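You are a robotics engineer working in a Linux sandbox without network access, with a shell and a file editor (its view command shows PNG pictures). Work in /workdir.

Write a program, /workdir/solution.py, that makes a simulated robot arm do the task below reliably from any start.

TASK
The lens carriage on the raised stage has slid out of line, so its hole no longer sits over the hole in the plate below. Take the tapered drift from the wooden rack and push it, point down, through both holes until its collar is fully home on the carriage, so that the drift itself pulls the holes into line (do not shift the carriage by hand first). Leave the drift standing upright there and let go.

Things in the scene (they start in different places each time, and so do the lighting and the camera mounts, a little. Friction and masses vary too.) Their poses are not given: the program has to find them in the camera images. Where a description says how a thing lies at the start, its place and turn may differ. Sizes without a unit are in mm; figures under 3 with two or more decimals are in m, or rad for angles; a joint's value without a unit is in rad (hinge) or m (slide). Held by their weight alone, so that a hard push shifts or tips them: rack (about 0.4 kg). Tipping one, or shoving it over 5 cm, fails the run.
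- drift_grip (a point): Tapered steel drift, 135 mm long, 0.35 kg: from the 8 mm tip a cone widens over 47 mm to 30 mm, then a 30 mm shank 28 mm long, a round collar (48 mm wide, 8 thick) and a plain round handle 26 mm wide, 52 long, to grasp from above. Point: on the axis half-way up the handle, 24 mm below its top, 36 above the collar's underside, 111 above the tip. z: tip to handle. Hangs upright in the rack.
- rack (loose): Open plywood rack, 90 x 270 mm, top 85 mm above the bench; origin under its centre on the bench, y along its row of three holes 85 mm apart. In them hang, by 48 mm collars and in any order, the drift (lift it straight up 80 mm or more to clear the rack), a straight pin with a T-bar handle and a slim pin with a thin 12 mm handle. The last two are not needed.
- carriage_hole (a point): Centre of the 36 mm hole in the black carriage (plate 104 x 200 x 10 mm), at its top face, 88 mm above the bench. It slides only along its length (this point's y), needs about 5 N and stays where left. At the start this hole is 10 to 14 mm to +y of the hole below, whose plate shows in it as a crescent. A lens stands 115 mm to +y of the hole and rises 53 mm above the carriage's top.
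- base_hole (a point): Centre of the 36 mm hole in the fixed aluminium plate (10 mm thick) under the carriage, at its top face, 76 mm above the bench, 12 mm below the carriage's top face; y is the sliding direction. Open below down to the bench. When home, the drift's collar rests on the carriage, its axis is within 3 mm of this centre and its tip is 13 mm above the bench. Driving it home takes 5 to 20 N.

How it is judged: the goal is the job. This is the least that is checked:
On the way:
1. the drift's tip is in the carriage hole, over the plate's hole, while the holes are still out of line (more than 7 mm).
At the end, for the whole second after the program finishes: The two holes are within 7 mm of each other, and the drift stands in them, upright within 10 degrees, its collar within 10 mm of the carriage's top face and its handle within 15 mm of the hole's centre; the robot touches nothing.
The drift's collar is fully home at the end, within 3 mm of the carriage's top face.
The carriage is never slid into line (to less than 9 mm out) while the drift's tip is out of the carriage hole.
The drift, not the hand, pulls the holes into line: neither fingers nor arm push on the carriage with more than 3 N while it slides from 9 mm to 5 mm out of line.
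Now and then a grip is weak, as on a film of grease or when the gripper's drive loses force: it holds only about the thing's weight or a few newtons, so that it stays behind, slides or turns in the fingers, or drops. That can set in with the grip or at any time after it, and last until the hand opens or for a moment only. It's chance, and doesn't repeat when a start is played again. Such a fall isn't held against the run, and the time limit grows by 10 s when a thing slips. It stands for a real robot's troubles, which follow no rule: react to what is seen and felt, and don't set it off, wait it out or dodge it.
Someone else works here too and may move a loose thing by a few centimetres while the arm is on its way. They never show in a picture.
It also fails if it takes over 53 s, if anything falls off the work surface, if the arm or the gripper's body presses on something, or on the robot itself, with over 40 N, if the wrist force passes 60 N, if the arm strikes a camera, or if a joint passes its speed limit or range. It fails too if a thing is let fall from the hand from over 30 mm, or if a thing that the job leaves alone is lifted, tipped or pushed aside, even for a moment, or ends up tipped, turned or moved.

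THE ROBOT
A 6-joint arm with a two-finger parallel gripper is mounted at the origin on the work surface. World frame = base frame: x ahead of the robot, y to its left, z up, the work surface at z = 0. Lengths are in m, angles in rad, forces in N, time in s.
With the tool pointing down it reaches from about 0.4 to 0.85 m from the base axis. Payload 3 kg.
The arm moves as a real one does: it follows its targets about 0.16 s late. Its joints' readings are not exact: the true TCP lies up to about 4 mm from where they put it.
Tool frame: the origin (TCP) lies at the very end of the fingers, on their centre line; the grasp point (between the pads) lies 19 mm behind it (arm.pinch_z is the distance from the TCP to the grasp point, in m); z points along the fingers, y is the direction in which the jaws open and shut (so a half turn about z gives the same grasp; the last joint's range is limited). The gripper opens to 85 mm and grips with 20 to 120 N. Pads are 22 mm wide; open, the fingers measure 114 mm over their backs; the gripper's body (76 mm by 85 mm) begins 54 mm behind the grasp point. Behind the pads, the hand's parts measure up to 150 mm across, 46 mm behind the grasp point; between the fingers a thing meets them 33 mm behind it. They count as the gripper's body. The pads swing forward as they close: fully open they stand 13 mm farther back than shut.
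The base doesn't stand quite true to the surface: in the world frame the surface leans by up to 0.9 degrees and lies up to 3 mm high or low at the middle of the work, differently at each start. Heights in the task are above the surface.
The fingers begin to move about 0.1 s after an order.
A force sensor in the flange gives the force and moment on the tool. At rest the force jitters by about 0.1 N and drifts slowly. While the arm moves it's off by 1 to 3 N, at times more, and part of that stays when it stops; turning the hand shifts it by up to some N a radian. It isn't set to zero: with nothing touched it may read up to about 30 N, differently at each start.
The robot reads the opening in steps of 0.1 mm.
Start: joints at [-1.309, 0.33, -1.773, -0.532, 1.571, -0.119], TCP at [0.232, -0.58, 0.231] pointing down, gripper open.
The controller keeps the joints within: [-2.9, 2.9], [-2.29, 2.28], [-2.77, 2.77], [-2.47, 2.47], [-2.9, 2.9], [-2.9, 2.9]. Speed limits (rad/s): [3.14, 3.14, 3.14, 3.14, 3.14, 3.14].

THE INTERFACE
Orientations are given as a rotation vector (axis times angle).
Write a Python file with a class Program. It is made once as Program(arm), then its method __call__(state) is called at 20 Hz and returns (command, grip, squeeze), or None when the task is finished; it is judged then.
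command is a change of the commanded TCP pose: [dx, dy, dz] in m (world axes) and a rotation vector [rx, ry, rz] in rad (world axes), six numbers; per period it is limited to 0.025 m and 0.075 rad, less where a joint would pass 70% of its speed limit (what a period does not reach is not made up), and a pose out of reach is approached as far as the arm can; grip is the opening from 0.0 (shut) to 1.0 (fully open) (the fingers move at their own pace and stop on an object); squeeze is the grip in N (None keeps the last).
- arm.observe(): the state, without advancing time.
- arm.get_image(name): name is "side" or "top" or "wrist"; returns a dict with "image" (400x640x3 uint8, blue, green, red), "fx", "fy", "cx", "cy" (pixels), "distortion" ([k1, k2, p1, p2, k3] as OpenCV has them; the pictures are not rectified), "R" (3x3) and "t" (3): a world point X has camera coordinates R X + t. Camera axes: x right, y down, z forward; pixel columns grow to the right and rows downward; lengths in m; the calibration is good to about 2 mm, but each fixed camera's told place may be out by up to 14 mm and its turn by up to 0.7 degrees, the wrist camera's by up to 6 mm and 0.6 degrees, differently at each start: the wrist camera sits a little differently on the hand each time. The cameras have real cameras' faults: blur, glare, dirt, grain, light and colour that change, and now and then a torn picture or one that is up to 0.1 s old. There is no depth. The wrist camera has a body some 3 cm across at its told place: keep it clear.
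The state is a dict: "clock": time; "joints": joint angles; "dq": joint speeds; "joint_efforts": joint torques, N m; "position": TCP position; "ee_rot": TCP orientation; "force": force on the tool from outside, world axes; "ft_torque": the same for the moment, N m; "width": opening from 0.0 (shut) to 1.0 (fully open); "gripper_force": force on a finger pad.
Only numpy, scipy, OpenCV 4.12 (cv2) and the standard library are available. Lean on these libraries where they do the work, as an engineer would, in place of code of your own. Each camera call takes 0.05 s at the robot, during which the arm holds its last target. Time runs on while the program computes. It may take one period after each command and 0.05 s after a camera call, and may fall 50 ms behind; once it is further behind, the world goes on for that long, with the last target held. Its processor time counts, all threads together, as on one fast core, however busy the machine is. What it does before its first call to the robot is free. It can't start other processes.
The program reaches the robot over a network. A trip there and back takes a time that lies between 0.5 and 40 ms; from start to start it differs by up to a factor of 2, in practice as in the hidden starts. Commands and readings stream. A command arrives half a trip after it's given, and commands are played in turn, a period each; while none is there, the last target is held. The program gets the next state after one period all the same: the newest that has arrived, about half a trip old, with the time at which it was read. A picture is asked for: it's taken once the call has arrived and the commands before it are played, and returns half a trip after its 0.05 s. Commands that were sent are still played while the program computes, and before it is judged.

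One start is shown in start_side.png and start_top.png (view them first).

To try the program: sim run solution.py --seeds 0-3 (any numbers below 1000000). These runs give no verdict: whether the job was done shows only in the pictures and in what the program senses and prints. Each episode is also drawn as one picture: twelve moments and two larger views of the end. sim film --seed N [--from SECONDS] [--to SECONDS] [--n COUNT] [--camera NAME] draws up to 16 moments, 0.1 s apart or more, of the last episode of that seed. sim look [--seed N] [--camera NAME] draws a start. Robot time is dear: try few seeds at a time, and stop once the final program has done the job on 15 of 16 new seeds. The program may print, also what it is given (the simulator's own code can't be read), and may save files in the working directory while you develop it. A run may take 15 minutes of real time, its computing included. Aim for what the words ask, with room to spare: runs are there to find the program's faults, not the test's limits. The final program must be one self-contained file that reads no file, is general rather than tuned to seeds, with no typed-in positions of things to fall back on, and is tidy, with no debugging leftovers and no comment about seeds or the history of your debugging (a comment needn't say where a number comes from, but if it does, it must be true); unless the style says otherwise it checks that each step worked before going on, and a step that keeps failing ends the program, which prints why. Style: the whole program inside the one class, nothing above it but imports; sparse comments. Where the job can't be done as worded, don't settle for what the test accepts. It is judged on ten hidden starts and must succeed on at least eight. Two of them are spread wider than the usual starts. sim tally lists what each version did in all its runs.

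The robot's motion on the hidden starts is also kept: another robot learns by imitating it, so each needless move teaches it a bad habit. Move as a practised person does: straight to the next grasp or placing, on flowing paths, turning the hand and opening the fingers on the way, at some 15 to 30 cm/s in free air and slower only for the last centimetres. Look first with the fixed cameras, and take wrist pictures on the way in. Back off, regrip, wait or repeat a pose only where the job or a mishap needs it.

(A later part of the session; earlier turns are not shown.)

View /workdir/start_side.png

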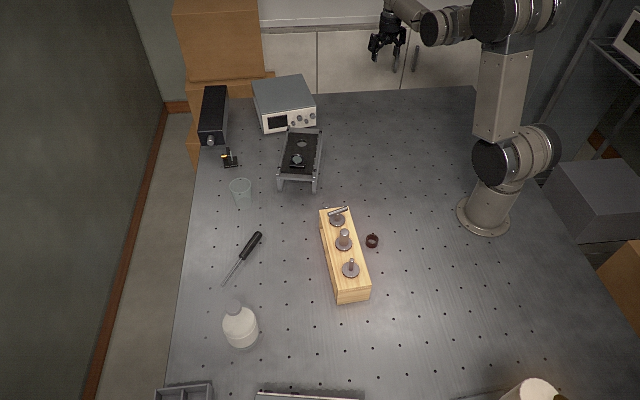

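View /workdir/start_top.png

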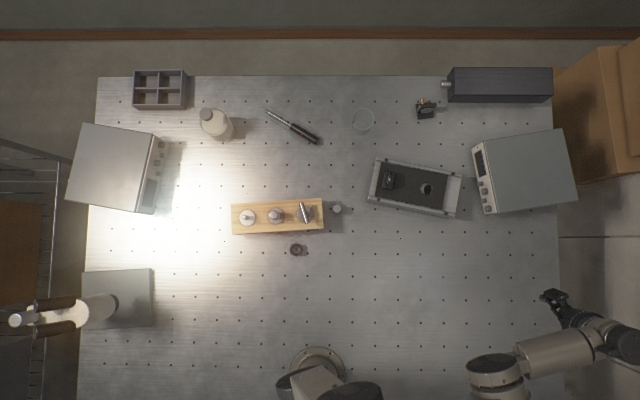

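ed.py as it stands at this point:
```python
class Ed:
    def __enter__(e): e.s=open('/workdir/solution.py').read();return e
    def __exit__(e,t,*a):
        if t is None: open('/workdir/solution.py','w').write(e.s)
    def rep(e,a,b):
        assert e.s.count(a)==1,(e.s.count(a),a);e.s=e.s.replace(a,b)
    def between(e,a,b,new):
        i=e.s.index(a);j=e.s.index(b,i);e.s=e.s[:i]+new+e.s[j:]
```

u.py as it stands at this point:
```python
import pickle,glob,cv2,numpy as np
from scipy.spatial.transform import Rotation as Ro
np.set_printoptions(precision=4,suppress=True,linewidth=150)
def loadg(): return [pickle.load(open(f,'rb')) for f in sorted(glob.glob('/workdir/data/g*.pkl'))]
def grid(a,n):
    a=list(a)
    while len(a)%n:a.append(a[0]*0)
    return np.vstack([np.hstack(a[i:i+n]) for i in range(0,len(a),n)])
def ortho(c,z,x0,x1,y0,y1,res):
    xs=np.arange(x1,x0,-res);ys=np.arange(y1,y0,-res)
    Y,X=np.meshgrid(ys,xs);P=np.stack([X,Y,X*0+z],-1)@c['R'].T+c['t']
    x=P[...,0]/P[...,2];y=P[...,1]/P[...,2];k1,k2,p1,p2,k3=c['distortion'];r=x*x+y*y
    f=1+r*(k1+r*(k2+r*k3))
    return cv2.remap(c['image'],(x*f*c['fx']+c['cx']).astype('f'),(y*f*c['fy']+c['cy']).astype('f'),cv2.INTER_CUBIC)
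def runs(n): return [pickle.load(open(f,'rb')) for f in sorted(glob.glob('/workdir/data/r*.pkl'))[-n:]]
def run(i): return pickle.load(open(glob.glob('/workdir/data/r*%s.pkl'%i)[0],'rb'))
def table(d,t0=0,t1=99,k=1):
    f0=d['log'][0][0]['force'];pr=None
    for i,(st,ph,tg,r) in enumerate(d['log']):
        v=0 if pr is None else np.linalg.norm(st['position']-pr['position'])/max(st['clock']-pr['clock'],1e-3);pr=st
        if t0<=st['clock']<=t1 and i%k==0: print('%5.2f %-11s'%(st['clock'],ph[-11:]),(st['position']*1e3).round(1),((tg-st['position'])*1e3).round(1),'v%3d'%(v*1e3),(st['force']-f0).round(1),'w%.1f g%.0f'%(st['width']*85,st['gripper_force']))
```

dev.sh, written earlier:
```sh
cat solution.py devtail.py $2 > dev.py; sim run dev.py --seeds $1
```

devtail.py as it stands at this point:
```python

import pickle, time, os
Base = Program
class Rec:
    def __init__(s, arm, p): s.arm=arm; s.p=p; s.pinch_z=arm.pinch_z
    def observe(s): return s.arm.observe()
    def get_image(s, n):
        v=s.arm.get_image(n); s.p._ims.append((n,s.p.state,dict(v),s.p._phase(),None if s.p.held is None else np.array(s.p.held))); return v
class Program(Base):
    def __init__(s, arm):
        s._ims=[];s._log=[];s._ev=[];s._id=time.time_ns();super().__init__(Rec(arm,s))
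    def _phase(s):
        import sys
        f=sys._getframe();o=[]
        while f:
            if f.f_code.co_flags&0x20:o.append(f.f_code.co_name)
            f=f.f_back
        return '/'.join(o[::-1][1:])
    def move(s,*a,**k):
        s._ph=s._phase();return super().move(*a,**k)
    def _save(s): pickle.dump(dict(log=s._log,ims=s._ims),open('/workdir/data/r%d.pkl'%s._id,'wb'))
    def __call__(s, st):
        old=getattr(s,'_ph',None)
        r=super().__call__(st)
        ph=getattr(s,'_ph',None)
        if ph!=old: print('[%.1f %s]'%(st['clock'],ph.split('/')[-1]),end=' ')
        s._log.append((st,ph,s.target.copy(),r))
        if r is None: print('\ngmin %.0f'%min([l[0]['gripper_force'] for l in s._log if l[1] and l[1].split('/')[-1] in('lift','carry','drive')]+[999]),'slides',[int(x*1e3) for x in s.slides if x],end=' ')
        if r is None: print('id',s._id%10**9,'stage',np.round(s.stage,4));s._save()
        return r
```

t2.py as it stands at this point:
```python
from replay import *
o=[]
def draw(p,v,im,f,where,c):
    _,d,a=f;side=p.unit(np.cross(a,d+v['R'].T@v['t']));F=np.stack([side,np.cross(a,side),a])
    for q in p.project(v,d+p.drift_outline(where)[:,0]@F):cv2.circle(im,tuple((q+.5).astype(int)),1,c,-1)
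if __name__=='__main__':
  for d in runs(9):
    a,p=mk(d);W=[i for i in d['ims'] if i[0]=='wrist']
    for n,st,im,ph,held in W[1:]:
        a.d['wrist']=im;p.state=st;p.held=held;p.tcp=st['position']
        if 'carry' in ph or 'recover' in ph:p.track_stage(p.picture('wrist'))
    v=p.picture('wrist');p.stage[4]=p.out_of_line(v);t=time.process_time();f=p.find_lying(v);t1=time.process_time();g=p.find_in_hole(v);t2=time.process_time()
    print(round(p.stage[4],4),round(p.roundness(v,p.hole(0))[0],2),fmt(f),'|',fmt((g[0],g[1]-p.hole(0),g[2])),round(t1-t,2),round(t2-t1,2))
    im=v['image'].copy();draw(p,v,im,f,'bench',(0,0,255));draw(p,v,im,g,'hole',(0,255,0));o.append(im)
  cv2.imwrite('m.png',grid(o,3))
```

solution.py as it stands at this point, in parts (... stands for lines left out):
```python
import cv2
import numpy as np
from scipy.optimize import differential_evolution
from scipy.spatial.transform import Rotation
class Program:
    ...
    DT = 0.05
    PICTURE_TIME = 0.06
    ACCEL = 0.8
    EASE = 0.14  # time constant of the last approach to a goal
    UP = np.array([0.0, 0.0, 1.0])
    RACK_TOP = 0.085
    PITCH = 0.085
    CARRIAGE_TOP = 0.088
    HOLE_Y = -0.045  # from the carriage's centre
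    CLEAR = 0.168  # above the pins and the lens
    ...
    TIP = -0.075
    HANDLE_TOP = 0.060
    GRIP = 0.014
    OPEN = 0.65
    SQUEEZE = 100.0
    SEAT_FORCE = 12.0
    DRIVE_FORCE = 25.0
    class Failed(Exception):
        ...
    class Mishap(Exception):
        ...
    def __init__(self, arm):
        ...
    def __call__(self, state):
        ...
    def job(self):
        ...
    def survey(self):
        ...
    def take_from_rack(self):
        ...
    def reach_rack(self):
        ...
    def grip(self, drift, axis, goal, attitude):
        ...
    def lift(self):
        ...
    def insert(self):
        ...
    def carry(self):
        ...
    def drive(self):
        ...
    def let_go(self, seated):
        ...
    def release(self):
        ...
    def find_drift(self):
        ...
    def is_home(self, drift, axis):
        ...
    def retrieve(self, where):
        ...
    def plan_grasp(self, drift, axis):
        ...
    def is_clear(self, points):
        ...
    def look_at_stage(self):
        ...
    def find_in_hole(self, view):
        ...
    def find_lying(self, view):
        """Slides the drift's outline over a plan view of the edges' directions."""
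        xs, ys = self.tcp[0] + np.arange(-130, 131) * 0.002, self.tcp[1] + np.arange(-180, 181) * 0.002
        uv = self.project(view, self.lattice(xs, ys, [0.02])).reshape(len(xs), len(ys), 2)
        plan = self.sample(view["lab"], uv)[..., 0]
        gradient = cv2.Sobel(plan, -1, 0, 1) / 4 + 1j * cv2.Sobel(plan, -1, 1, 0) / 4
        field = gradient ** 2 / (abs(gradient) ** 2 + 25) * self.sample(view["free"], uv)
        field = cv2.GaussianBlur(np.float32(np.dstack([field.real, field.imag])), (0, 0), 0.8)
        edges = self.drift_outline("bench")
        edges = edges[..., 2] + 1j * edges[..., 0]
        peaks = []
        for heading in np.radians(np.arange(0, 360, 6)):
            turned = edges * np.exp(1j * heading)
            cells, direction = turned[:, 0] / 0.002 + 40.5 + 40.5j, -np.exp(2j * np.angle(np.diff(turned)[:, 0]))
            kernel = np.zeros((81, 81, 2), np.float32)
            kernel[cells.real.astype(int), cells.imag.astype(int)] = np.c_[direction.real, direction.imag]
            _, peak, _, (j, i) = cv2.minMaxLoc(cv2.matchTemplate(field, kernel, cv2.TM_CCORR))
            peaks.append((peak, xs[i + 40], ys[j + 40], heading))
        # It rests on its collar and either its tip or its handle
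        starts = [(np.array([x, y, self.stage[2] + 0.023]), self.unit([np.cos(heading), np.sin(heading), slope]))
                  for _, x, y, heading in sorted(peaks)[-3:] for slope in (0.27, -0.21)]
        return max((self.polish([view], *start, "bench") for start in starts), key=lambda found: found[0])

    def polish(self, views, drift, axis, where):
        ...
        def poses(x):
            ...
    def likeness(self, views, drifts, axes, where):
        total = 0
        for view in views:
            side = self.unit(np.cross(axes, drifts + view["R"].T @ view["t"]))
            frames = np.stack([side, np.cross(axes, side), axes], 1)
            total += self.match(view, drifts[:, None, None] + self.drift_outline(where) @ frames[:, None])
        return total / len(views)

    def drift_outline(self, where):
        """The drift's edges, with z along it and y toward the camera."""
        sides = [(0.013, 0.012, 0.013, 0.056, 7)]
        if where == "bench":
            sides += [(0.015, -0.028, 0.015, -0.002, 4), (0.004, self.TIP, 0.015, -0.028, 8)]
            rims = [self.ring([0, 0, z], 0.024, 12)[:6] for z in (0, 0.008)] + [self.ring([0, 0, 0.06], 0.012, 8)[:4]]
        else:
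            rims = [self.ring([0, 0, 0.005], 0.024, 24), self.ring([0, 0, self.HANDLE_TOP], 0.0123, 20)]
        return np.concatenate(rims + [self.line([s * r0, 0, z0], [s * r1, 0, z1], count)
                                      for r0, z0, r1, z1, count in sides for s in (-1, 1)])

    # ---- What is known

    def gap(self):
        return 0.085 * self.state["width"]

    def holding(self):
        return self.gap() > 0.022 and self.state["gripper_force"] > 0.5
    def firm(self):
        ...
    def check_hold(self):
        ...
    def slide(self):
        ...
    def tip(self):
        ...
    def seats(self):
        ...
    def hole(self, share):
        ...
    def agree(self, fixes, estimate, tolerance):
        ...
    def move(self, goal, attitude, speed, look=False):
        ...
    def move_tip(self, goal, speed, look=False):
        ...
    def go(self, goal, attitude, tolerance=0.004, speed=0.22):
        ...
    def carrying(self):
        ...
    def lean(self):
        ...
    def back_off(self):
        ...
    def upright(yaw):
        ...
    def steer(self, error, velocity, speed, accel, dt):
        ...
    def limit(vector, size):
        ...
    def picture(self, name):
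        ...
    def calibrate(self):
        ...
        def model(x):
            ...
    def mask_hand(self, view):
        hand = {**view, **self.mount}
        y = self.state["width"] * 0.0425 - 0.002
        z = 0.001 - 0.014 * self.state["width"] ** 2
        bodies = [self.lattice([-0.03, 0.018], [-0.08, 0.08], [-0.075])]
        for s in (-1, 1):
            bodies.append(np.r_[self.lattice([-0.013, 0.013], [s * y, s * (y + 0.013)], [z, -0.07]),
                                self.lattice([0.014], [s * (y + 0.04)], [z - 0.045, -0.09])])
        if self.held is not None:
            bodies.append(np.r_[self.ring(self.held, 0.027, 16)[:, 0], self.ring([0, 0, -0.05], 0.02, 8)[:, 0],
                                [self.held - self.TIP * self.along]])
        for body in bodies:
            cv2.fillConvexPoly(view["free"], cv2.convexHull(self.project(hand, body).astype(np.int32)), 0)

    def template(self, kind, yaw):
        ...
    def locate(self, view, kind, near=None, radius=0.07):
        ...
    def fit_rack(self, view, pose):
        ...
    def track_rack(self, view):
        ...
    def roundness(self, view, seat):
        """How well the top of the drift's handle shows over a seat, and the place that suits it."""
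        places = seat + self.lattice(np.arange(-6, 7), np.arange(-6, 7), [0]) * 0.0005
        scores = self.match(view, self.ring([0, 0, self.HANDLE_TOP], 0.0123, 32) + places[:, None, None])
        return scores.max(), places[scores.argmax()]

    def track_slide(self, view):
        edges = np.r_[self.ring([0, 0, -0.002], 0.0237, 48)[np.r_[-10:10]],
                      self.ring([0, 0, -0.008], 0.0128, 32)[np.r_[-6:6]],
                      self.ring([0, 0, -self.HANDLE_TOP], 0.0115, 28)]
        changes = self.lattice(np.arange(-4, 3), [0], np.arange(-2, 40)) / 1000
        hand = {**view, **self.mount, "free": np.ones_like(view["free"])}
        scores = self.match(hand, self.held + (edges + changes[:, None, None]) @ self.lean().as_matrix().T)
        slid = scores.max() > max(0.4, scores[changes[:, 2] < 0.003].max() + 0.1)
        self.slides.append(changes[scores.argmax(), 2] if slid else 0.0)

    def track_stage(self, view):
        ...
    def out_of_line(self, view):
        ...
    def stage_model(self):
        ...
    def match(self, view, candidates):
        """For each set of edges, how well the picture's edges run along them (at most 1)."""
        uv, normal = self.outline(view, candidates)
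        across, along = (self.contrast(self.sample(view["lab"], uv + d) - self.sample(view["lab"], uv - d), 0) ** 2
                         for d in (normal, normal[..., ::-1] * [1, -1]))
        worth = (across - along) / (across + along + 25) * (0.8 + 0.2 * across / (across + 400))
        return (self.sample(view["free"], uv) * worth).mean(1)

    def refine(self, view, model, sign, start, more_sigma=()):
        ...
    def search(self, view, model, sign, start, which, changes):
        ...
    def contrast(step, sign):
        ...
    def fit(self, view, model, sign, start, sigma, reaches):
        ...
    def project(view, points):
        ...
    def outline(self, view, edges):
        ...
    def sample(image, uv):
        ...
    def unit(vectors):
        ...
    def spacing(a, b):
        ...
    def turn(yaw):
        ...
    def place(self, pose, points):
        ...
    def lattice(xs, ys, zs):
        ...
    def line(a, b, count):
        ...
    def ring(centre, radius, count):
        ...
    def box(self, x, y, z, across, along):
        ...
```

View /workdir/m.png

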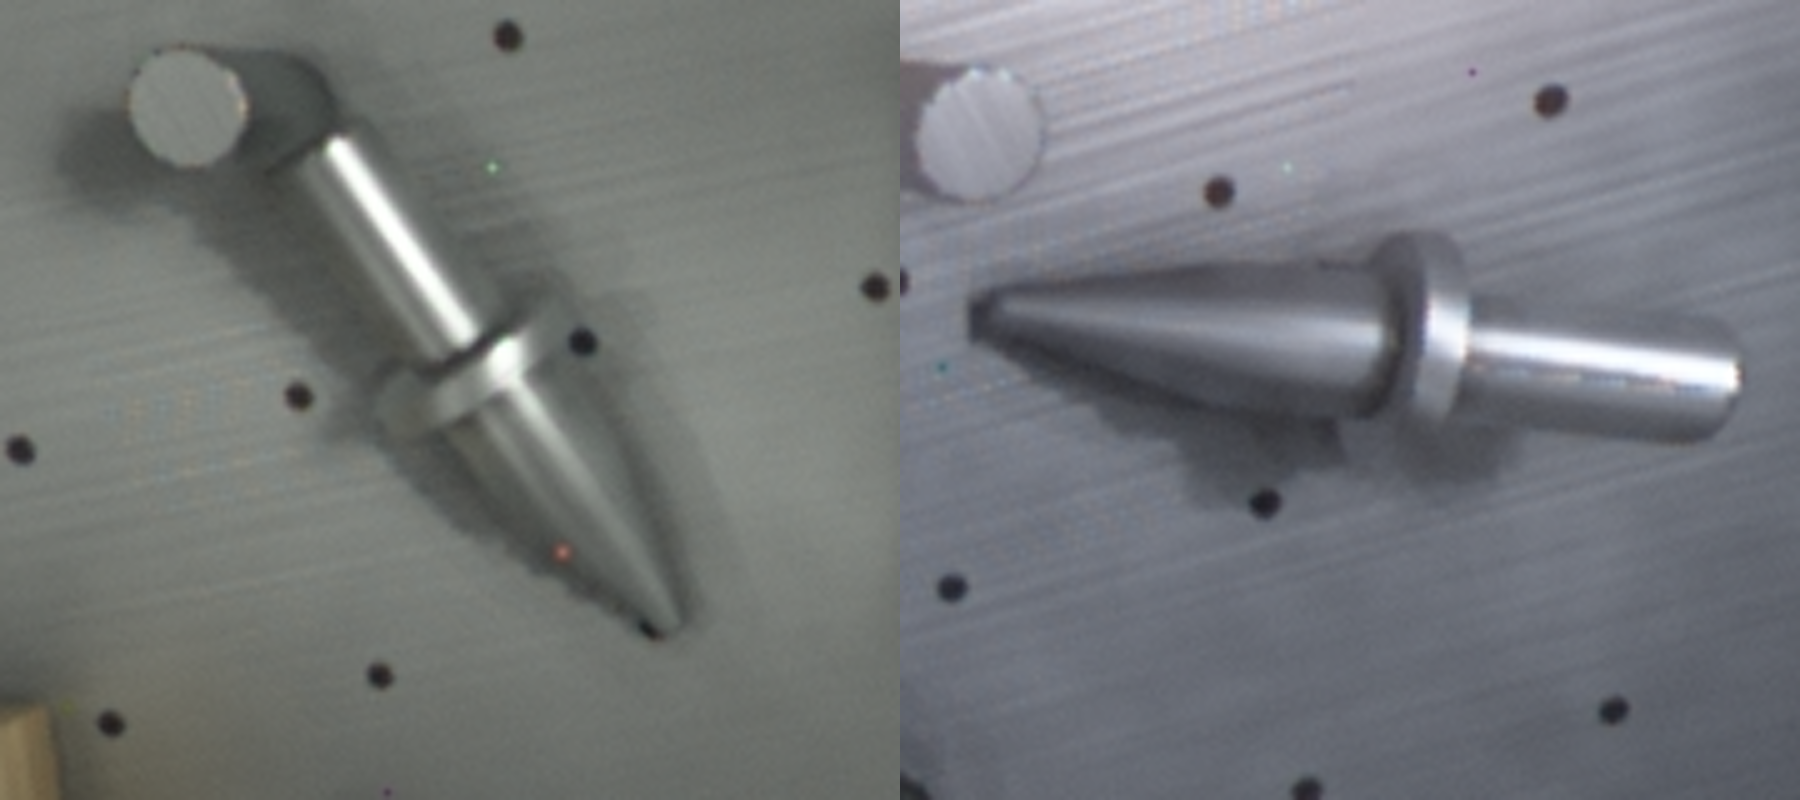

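```bash
cd /workdir; python3 - <<'E'
from ed import *
with Ed() as e:
    e.between("        # It rests on its collar","        return max((self.polish([view], *start, \"bench\")",'''        # It rests on its collar and its tip
        starts = [(np.array([x, y, self.stage[2] + 0.023]), self.unit([np.cos(heading), np.sin(heading), 0.28]))
                  for _, x, y, heading in sorted(peaks)[-5:]]
''')
    e.between("        nod = 0.5","\n        def poses",'''        reach = np.array([0.008, 0.008, 0.001, 0.12, 0.02] if where == "bench" else [0.007, 0.007, 0.005, 0.12, 0.12])
''')
    e.rep('''        xs, ys = self.tcp[0] + np''','''        view = {**view, "free": view["free"].copy()}
        for pose, x, y in ((self.rack, 0.047, 0.137), (self.stage, 0.068, 0.133)):
            self.mask(view, view, self.place(pose, self.lattice([-x, x], [-y, y], [0.01, 0.088])))
        xs, ys = self.tcp[0] + np''')
    e.rep('''            cv2.fillConvexPoly(view["free"], cv2.convexHull(self.project(hand, body).astype(np.int32)), 0)
''','''            self.mask(view, hand, body)

    def mask(self, view, camera, body):
        cv2.fillConvexPoly(view["free"], cv2.convexHull(self.project(camera, body).astype(np.int32)), 0)
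''')
s=open('devtail.py').read()
s=s.replace("    def _save","""    def polish(s,views,*a):
        r=super().polish(views,*a)
        if len(views)>1: print('POL',a[-1],*[np.round(x,3) for x in r])
        return r
    def find_lying(s,v):
        r=super().find_lying(v);print('LY',*[np.round(x,3) for x in r]);return r
    def find_in_hole(s,v):
        r=super().find_in_hole(v);print('HO',*[np.round(x,3) for x in r]);return r
    def out_of_line(s,v):
        r=super().out_of_line(v);print('OFFSET %.1f round %.2f'%(r*1e3,s.roundness(v,s.hole(0))[0]),end=' ');return r
    def drive(s):
        r=yield from super().drive();print('left',r and round(r*1e3,1),end=' ');return r
    def _save""").replace("        if r is None: print('\\ngmin","        if len(s._log)%60==0 and any('find' in (l[1] or '') for l in s._log):s._save()\n        if r is None: print('\\ngmin").replace("old=getattr(s,'_ph',None)","old=getattr(s,'_ph',None)\n        if not s._log:print('id',s._id%10**9)")
open('devtail.py','w').write(s)
E
OMP_NUM_THREADS=1 python3 t2.py | cut -c1-75; echo carry 0.4 0.7 > drop.txt; sh dev.sh 12-15 drop.py | grep -v drawn
```

```text
-0.0002 0.69 0.3668 [ 0.5649 -0.0726  0.024 ] [ 0.1891 -0.9478  0.2566] | 0
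0.0047 0.64 0.2962 [0.6139 0.5027 0.0268] [ 0.9144 -0.3059  0.2653] | 0.754
0.005 0.63 0.2484 [0.6013 0.5021 0.0169] [ 0.9449 -0.2075  0.2532] | 0.6495
0.0112 -0.04 0.3349 [ 0.6808 -0.0088  0.0239] [0.0033 0.9611 0.276 ] | 0.39
0.0052 -0.02 0.4191 [ 0.6164 -0.5285  0.0247] [0.8281 0.498  0.2573] | 0.37
0.012 -0.02 0.5458 [ 0.501  -0.0104  0.0266] [0.8775 0.4091 0.2503] | 0.529
0.011 -0.05 0.4972 [ 0.4684 -0.0443  0.0266] [-0.4394 -0.8618  0.2535] | 0.
0.0066 0.0 0.3877 [ 0.6055 -0.5324  0.0271] [0.8806 0.3864 0.2744] | 0.5168
0.0051 0.57 0.2928 [ 0.5412 -0.0525  0.0272] [0.0752 0.9654 0.2496] | 0.694
seed 12: ran (14.51 s, 0.57 s of it while the program computed)
  peaks (forces smoothed over 0.04 s; joint_speed as a share of its limit): {'wrist_N': 10.74, 'joint_speed': 0.31}
  printed:
    id 344968944
    [0.0 reach_rack] [5.0 grip] [5.4 lift] [6.0 carry] DROP 0.404 [0.456 0.072 0.184]
    Mishap: the drift has left the hand
    [7.9 release] [8.2 go] LY 0.535 [0.491 0.075 0.022] [0.215 0.941 0.262]
    POL bench 0.446 [0.492 0.075 0.021] [0.244 0.93  0.275]
    [10.3 go] Stopped: the drift lies where the hand cannot get at it
    
    gmin 0 slides [] id 344968944 stage [ 0.4819 -0.3071  0.0039 -0.184   0.0127]
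seed 13: stopped at 53.00 s: out of time (53.0 s, 1.98 s of it while the program computed)
  peaks (forces smoothed over 0.04 s; joint_speed as a share of its limit): {'wrist_N': 9.18, 'joint_speed': 0.51}
  printed:
    id 37111865
    [0.0 reach_rack] [4.3 grip] [4.7 lift] [5.3 carry] DROP 0.582 [ 0.533 -0.093  0.179]
    Mishap: the drift has left the hand
    [6.9 release] [7.2 go] LY 0.477 [ 0.357 -0.163  0.025] [-0.854  0.435  0.287]
    POL bench 0.299 [ 0.357 -0.163  0.024] [-0.857  0.436  0.274]
    LY 0.423 [ 0.349 -0.218  0.025] [-0.959 -0.049  0.279]
    OFFSET 10.6 round -0.01 HO 0.456 [ 0.541 -0.243  0.086] [0.076 0.101 0.992]
    POL hole 0.268 [ 0.541 -0.242  0.083] [0.064 0.076 0.995]
    LY 0.471 [ 0.35  -0.219  0.023] [-0.957 -0.092  0.276]
    POL bench 0.377 [ 0.351 -0.219  0.024] [-0.956 -0.082  0.282]
    [16.2 go] [28.2 retrieve] [31.2 grip] Mishap: poor grip on the fallen drift
    [32.0 release] [32.4 go] LY 0.57 [ 0.347 -0.204  0.022] [-0.957  0.041  0.288]
    POL bench 0.449 [ 0.348 -0.204  0.022] [-0.957  0.05   0.284]
    [50.8 go] 
seed 14: stopped at 53.00 s: out of time (53.0 s, 3.34 s of it while the program computed)
  peaks (forces smoothed over 0.04 s; joint_speed as a share of its limit): {'wrist_N': 9.36, 'joint_speed': 0.32}
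  printed:
    id 531639738
    [0.0 reach_rack] [4.6 grip] [4.9 lift] [5.5 carry] DROP 0.452 [ 0.511 -0.024  0.182]
    Mishap: the drift has left the hand
    [7.3 release] [7.6 go] LY 0.352 [0.456 0.009 0.022] [-0.071 -0.96   0.271]
    LY 0.43 [ 0.554 -0.541  0.022] [0.874 0.397 0.28 ]
    OFFSET 12.0 round 0.07 HO 0.356 [ 0.486 -0.324  0.087] [0.271 0.044 0.962]
    POL bench 0.23 [ 0.554 -0.541  0.022] [0.872 0.403 0.278]
    LY 0.373 [0.447 0.008 0.025] [-0.112 -0.951  0.287]
    LY 0.211 [ 0.399 -0.404  0.025] [-0.047 -0.959  0.28 ]
    LY 0.477 [0.698 0.021 0.026] [-0.55  -0.788  0.278]
    POL bench 0.419 [0.702 0.028 0.027] [-0.52  -0.802  0.293]
    [22.1 go] [24.7 retrieve] [26.1 grip] Mishap: poor grip on the fallen drift
    [26.9 release] [27.2 go] LY 0.429 [0.696 0.03  0.024] [-0.518 -0.806  0.286]
    POL bench 0.401 [0.7   0.028 0.023] [-0.582 -0.766  0.273]
    [31.5 go] [34.0 retrieve] [35.4 grip] Mishap: poor grip on the fallen drift
    [36.2 release] [36.4 go] LY 0.448 [0.696 0.033 0.025] [-0.593 -0.756  0.276]
    POL bench 0.415 [0.693 0.03  0.024] [-0.573 -0.766  0.292]
    [40.7 go] [43.1 retrieve] [44.5 grip] Mishap: poor grip on the fallen drift
    [45.4 release] [45.6 go] LY 0.488 [0.694 0.035 0.025] [-0.654 -0.699  0.288]
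    POL bench 0.443 [0.695 0.038 0.024] [-0.643 -0.702  0.305]
    [49.7 go] [52.0 retrieve] 
seed 15: ran (14.53 s, 1.46 s of it while the program computed)
  peaks (forces smoothed over 0.04 s; joint_speed as a share of its limit): {'wrist_N': 10.23, 'joint_speed': 0.3}
  printed:
    id 550401249
    [0.0 reach_rack] [2.9 grip] [3.2 lift] [3.9 carry] DROP 0.416 [ 0.503 -0.126  0.185]
    Mishap: the drift has left the hand
    [5.5 release] [5.8 go] LY 0.335 [ 0.453 -0.2    0.023] [0.283 0.919 0.273]
    LY 0.264 [0.577 0.046 0.022] [0.286 0.915 0.283]
    HO 0.347 [0.538 0.169 0.09 ] [ 0.281 -0.055  0.958]
    LY 0.43 [ 0.443 -0.205  0.025] [0.338 0.897 0.284]
    POL bench 0.383 [ 0.448 -0.206  0.024] [0.354 0.887 0.297]
    Stopped: the drift lies where the hand cannot get at it
    
    gmin 0 slides [] id 550401249 stage [ 0.5525  0.2066  0.0022 -0.268   0.011 ]
4 run
```

```bash
cd /workdir; python3 -c "
from u import *
o=[]
for i in (344968944,37111865,531639738,550401249):
    I=[x for x in run(i)['ims'] if x[3].endswith('find_drift')]
    I=[x[2]['image'] for k,x in enumerate(I) if k==0 or x[1]['clock']-I[k-1][1]['clock']>.3][:6];o+=I+[I[0]*0]*(-len(I)%3)
cv2.imwrite('m.png',grid(o,3))
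table(run(37111865),15,32,12)"
```

View /workdir/m.png

```text
15.26 nd_drift/go [ 361.7 -148.   277.9] [ -9.3 -31.5  -9.4] v 76 [ 1.6 -1.1 -0.6] w55.2 g0
15.86 nd_drift/go [ 328.4 -248.4  248.9] [ -5.9 -19.7  -7.8] v154 [ 1.5 -1.5  0.3] w55.2 g0
16.52 retrieve/go [ 314.5 -263.6  230.5] [-15.7  23.5 -17. ] v113 [ 1.3 -2.1  0.4] w55.2 g0
17.12 retrieve/go [ 290.2 -231.6  208.7] [-2.6  7.5 -8.6] v 72 [-0.3 -2.4 -1.1] w55.2 g0
17.73 retrieve/go [ 291.7 -246.6  233.3] [ -4.3  22.5 -33.3] v 10 [ 0.3 -3.  -1.8] w55.2 g0
18.32 retrieve/go [ 291.9 -246.5  234.6] [ -4.5  22.4 -34.6] v  0 [-0.5 -2.7 -1.4] w55.2 g0
18.93 retrieve/go [ 291.9 -246.4  234.6] [ -4.5  22.4 -34.6] v  0 [-0.3 -2.5 -1.5] w55.2 g0
19.52 retrieve/go [ 291.9 -246.4  234.6] [ -4.5  22.4 -34.6] v  0 [-0.3 -2.6 -1.4] w55.2 g0
20.12 retrieve/go [ 291.9 -246.4  234.6] [ -4.5  22.4 -34.6] v  0 [-0.3 -2.6 -1.5] w55.2 g0
20.73 retrieve/go [ 291.9 -246.4  234.6] [ -4.5  22.4 -34.6] v  0 [-0.3 -2.7 -1.3] w55.2 g0
21.32 retrieve/go [ 291.9 -246.4  234.6] [ -4.5  22.4 -34.6] v  0 [-0.4 -2.6 -1.4] w55.2 g0
21.93 retrieve/go [ 291.9 -246.4  234.6] [ -4.5  22.4 -34.6] v  0 [-0.3 -2.6 -1.4] w55.2 g0
22.52 retrieve/go [ 290.8 -250.1  228.2] [ -3.4  26.1 -80.2] v 69 [-0.3 -2.1 -0.7] w55.2 g0
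23.12 retrieve/go [ 293.3 -287.3  160.9] [ -5.9  63.3 -85.3] v 80 [ 0.2 -2.9 -1.8] w55.2 g0
23.73 retrieve/go [ 293.4 -291.3  150.9] [ -6.   67.2 -76.6] v  2 [ 0.  -2.9 -1.3] w55.2 g0
24.32 retrieve/go [ 293.3 -291.4  150.7] [ -5.9  67.4 -76.4] v  0 [-0.3 -3.1 -1.3] w55.2 g0
24.93 retrieve/go [ 293.3 -291.4  150.7] [ -5.9  67.4 -76.4] v  0 [-0.4 -3.  -1.5] w55.2 g0
25.52 retrieve/go [ 293.3 -291.4  150.7] [ -5.9  67.4 -76.4] v  0 [-0.4 -3.  -1.4] w55.2 g0
26.12 retrieve/go [ 293.3 -291.4  150.7] [ -5.9  67.4 -76.4] v  0 [-0.4 -3.  -1.4] w55.2 g0
26.73 retrieve/go [ 293.3 -291.4  150.7] [ -5.9  67.4 -76.4] v  0 [-0.3 -2.9 -1.5] w55.2 g0
27.32 retrieve/go [ 293.3 -291.4  150.7] [ -5.9  67.3 -76.4] v  0 [-0.3 -3.  -1.5] w55.2 g0
27.93 retrieve/go [ 293.3 -291.4  150.7] [ -5.8  67.3 -76.4] v  1 [-0.3 -2.9 -1.3] w55.2 g0
28.52 retrieve    [ 297.  -293.3  145.2] [  2.5  70.3 -86.8] v 50 [-0.1 -2.5 -0.8] w55.2 g0
29.12 retrieve    [ 317.3 -288.6  115.1] [  3.9  67.5 -85.3] v 66 [-0.9 -3.4 -1.5] w55.2 g0
29.73 retrieve    [ 332.1 -282.2   92.9] [ -2.5  61.8 -74.3] v 37 [-0.  -2.7 -1.4] w55.2 g0
30.32 retrieve    [ 335.6 -287.3   94.4] [ -6.   66.9 -75.8] v  1 [ 0.1 -2.9 -1.8] w55.2 g0
30.93 retrieve    [ 335.7 -287.6   94.5] [ -6.1  67.2 -75.9] v  0 [ 0.  -2.9 -1.6] w55.2 g0
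31.52 trieve/grip [ 335.7 -287.6   94.5] [ -6.1  67.2 -75.9] v  0 [ 0.  -3.1 -1.6] w28.4 g0
```

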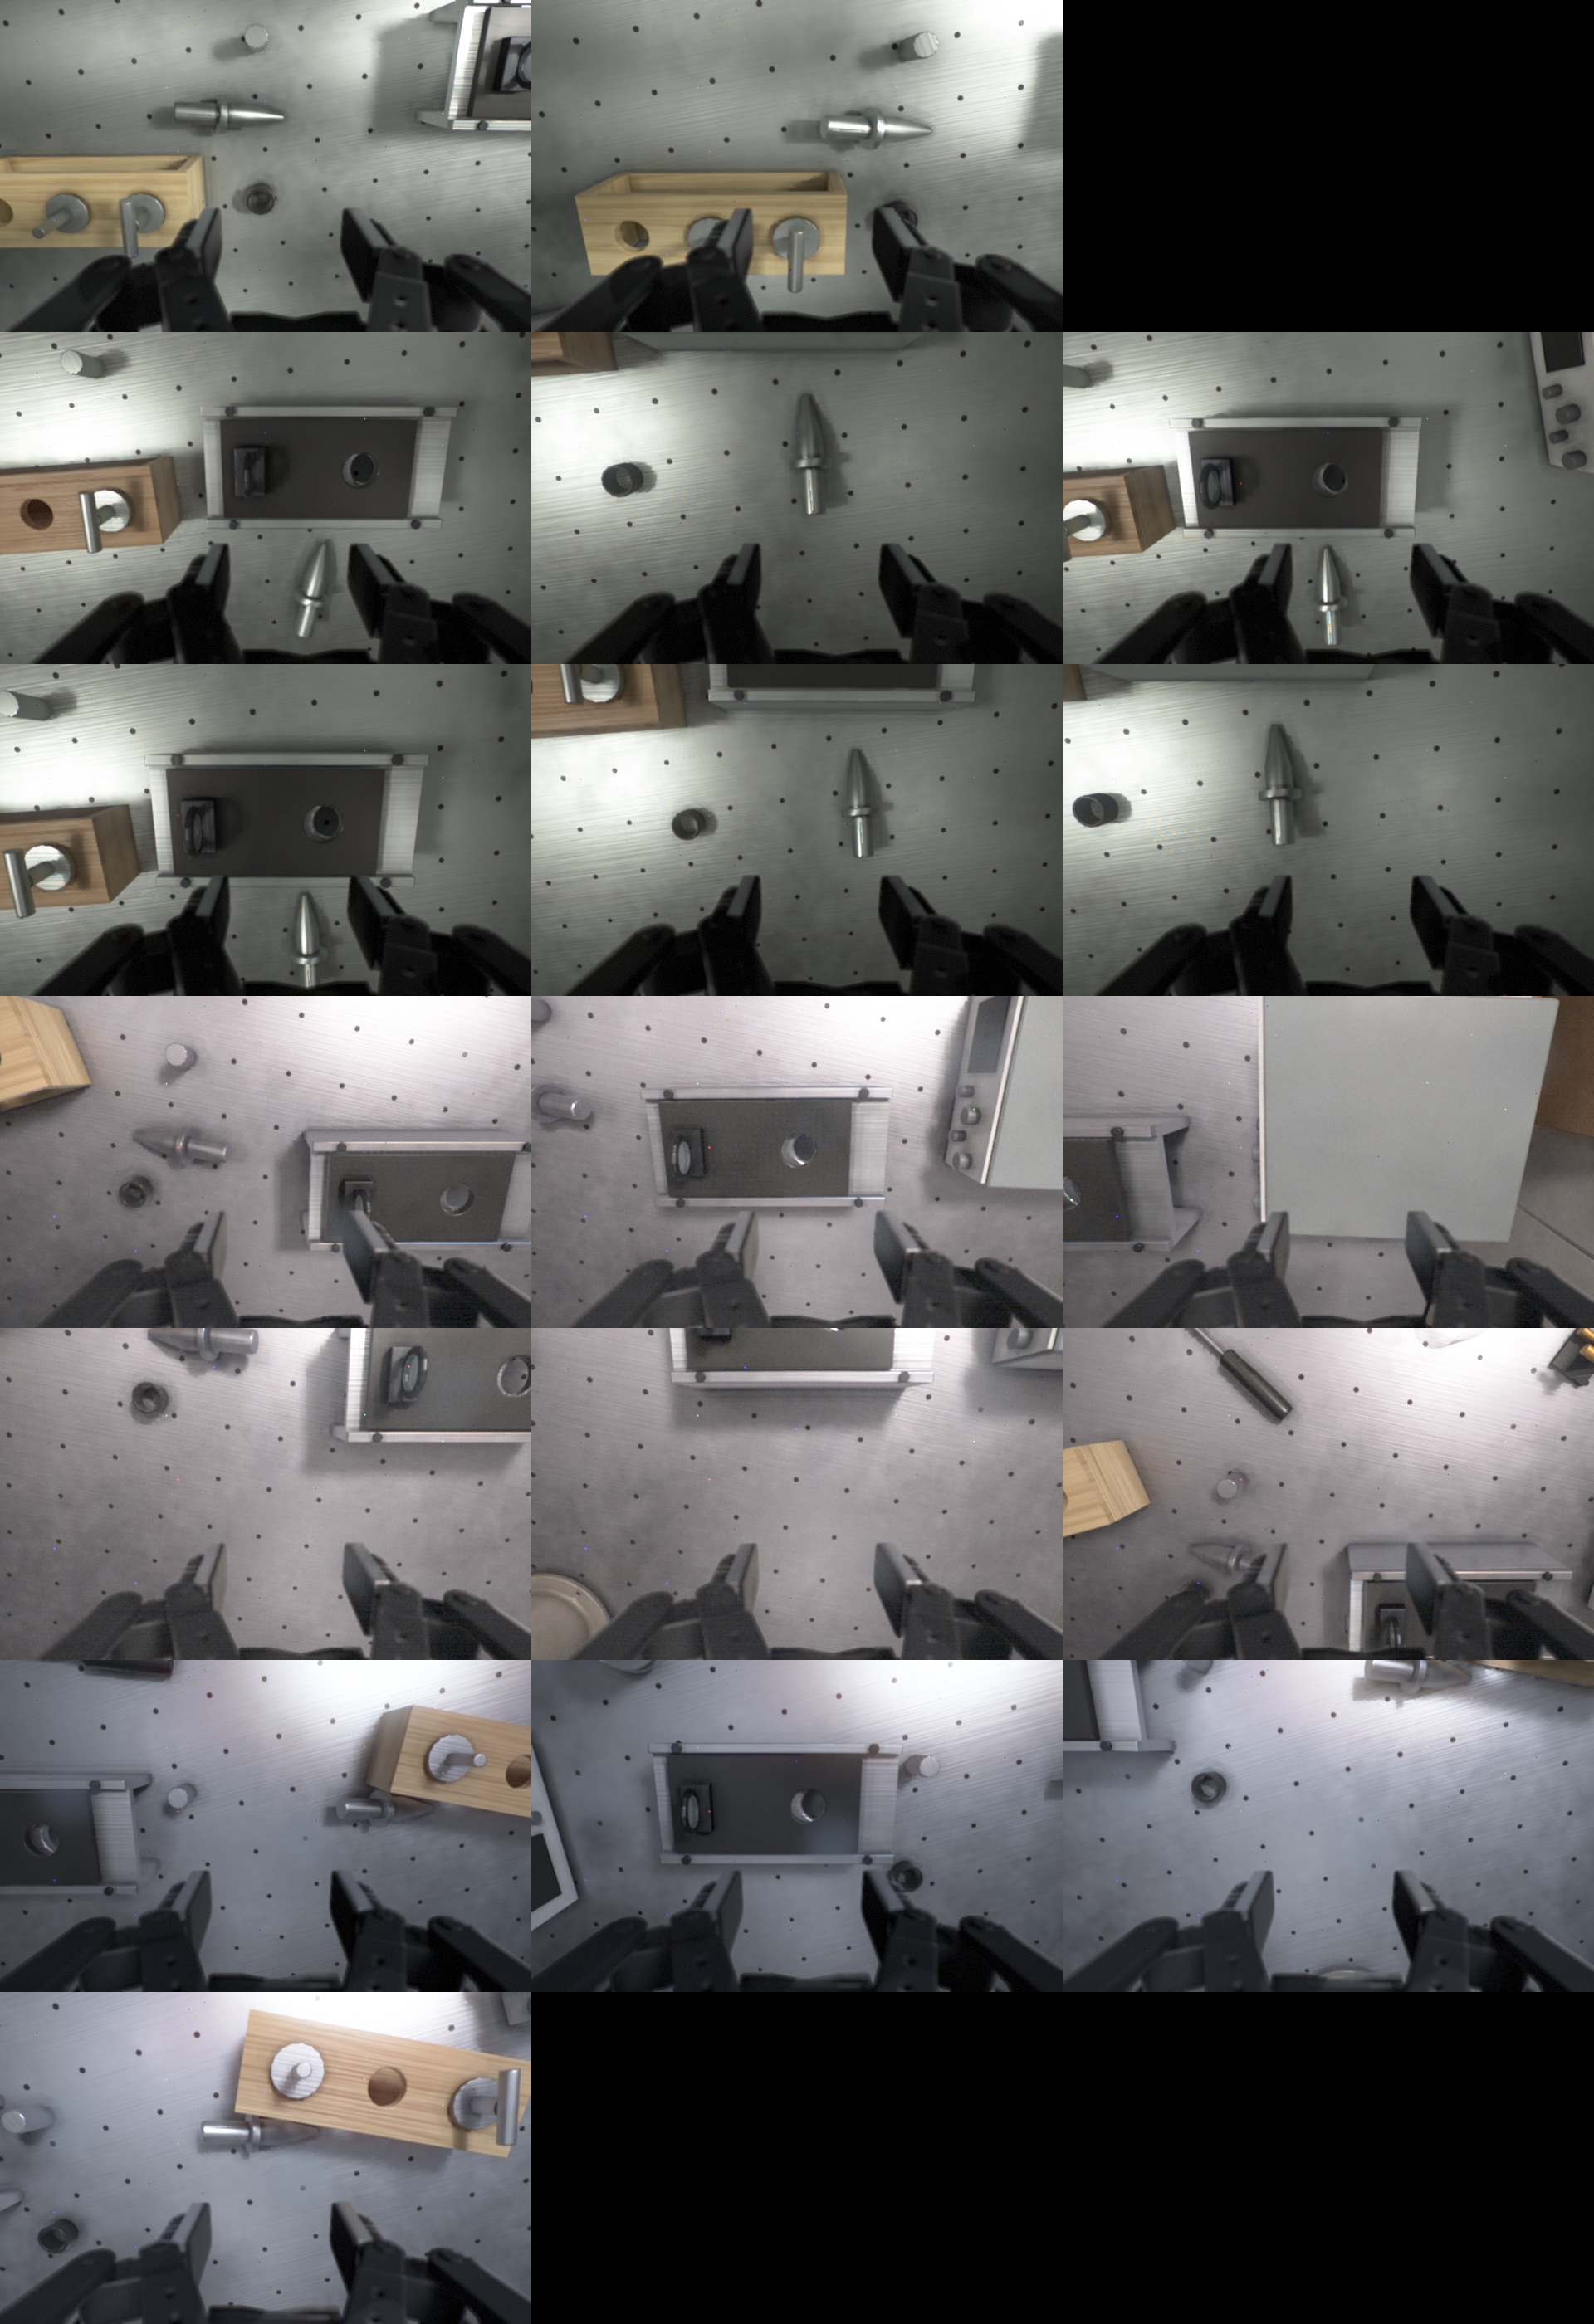

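```bash
cd /workdir; python3 - <<'E'
from ed import *
with Ed() as e:
    e.rep('''        total = 0
        for view in views:''','''        """How well the views show the drift in each pose; all of its parts have to show."""
        parts = self.drift_outline(where)
        bounds = np.cumsum([len(part) for part in parts[:-1]])
        total = 0
        for view in views:''')
    e.rep('''            total += self.match(view, drifts[:, None, None] + self.drift_outline(where) @ frames[:, None])
        return total / len(views)''','''            total += self.match(view, drifts[:, None, None] + np.concatenate(parts) @ frames[:, None])
        means = [part.mean(1).clip(0.01) for part in np.split(total / len(views), bounds, 1)]
        return np.prod(means, 0) ** (1 / len(parts))''')
    e.between('''        """The drift's edges, with z''',"    # ---- What is known",'''        """The edges of the drift's parts, with z along it and y toward the camera."""
        def sides(r0, z0, r1, z1, count):
            return np.concatenate([self.line([s * r0, 0, z0], [s * r1, 0, z1], count) for s in (-1, 1)])

        handle = sides(0.013, 0.012, 0.013, 0.056, 7)
        if where == "hole":
            return [np.r_[handle, self.ring([0, 0, self.HANDLE_TOP], 0.0123, 20)], self.ring([0, 0, 0.005], 0.024, 24)]
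        return [handle, self.ring([0, 0, self.HANDLE_TOP], 0.012, 16)[1:7],
                np.concatenate([self.ring([0, 0, z], 0.024, 20)[:10] for z in (0, 0.008)]),
                np.r_[sides(0.015, -0.028, 0.015, -0.002, 4), sides(0.004, self.TIP, 0.015, -0.028, 8)]]

''')
    e.rep('edges = self.drift_outline("bench")','edges = np.concatenate(self.drift_outline("bench"))')
    e.rep('''(self.sample(view["free"], uv) * worth).mean(1)''','''self.sample(view["free"], uv) * worth''')
    e.rep('"""For each set of edges, how well the picture\'s edges run along them (at most 1)."""','"""For each edge of each candidate, how well the picture\'s edges run along it (at most 1)."""')
    e.rep("+ places[:, None, None])","+ places[:, None, None]).mean(1)")
    e.rep("@ self.lean().as_matrix().T)","@ self.lean().as_matrix().T).mean(1)")
    e.rep("abs(gradient) ** 2 + 25","abs(gradient) ** 2 + 12")
    e.rep("sorted(peaks)[-5:]","sorted(peaks)[-8:]")
E
sed -i "s/p.drift_outline(where)\[/np.concatenate(p.drift_outline(where))[/" t2.py
cat > t4.py <<'E'
from t2 import *
o=[]
for i in (277328904,819118578,22988667,686976207,987314843,783139814,344968944,37111865,531639738,550401249):
    d=run(i);a,p=mk(d);lt=-9;k=0
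    for n,st,im,ph,held in d['ims'][2:]:
        if n!='wrist':continue
        a.d['wrist']=im;p.state=st;p.held=held;p.tcp=st['position'];v=p.picture('wrist')
        if 'reach' in ph:p.track_rack(v)
        if 'carry' in ph:p.track_stage(v)
        if ph.endswith(('find_drift','recover')) and st['clock']>lt+.5 and k<7:
            lt=st['clock'];k+=1;p.track_stage(v);f=p.find_lying(v);g=p.find_in_hole(v) if p.spacing(p.tcp,p.hole(0))<.1 else None
            q=im['image'].copy();draw(p,v,q,f,'bench',(0,0,255));cv2.putText(q,'%.2f %.2f'%(f[0],g[0] if g else 0),(10,380),0,1,(0,255,255),2)
            if g:draw(p,v,q,g,'hole',(0,255,0))
            o.append(cv2.resize(q,None,fx=.75,fy=.75,interpolation=cv2.INTER_AREA))
cv2.imwrite('m.png',grid(o,4))
d=run(37111865)
for st,*_ in d['log']:
    if any(abs(st['clock']-t)<.03 for t in(19,25,31)):print(st['joints'])
E
OMP_NUM_THREADS=1 python3 t4.py
```

View /workdir/m.png

```text
[-1.2728 -0.4876 -2.7706 -0.8329  2.1943 -1.3309]
[-1.2728 -0.4877 -2.7706 -0.8329  2.1943 -1.331 ]
[-1.3026  0.1243 -2.7706 -1.3514  2.1885 -1.4092]
[-1.3026  0.1243 -2.7706 -1.3513  2.1885 -1.4092]
[-1.1886  0.6662 -2.7367 -1.9339  2.1812 -1.2715]
[-1.1886  0.6662 -2.7366 -1.9339  2.1812 -1.2715]
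```

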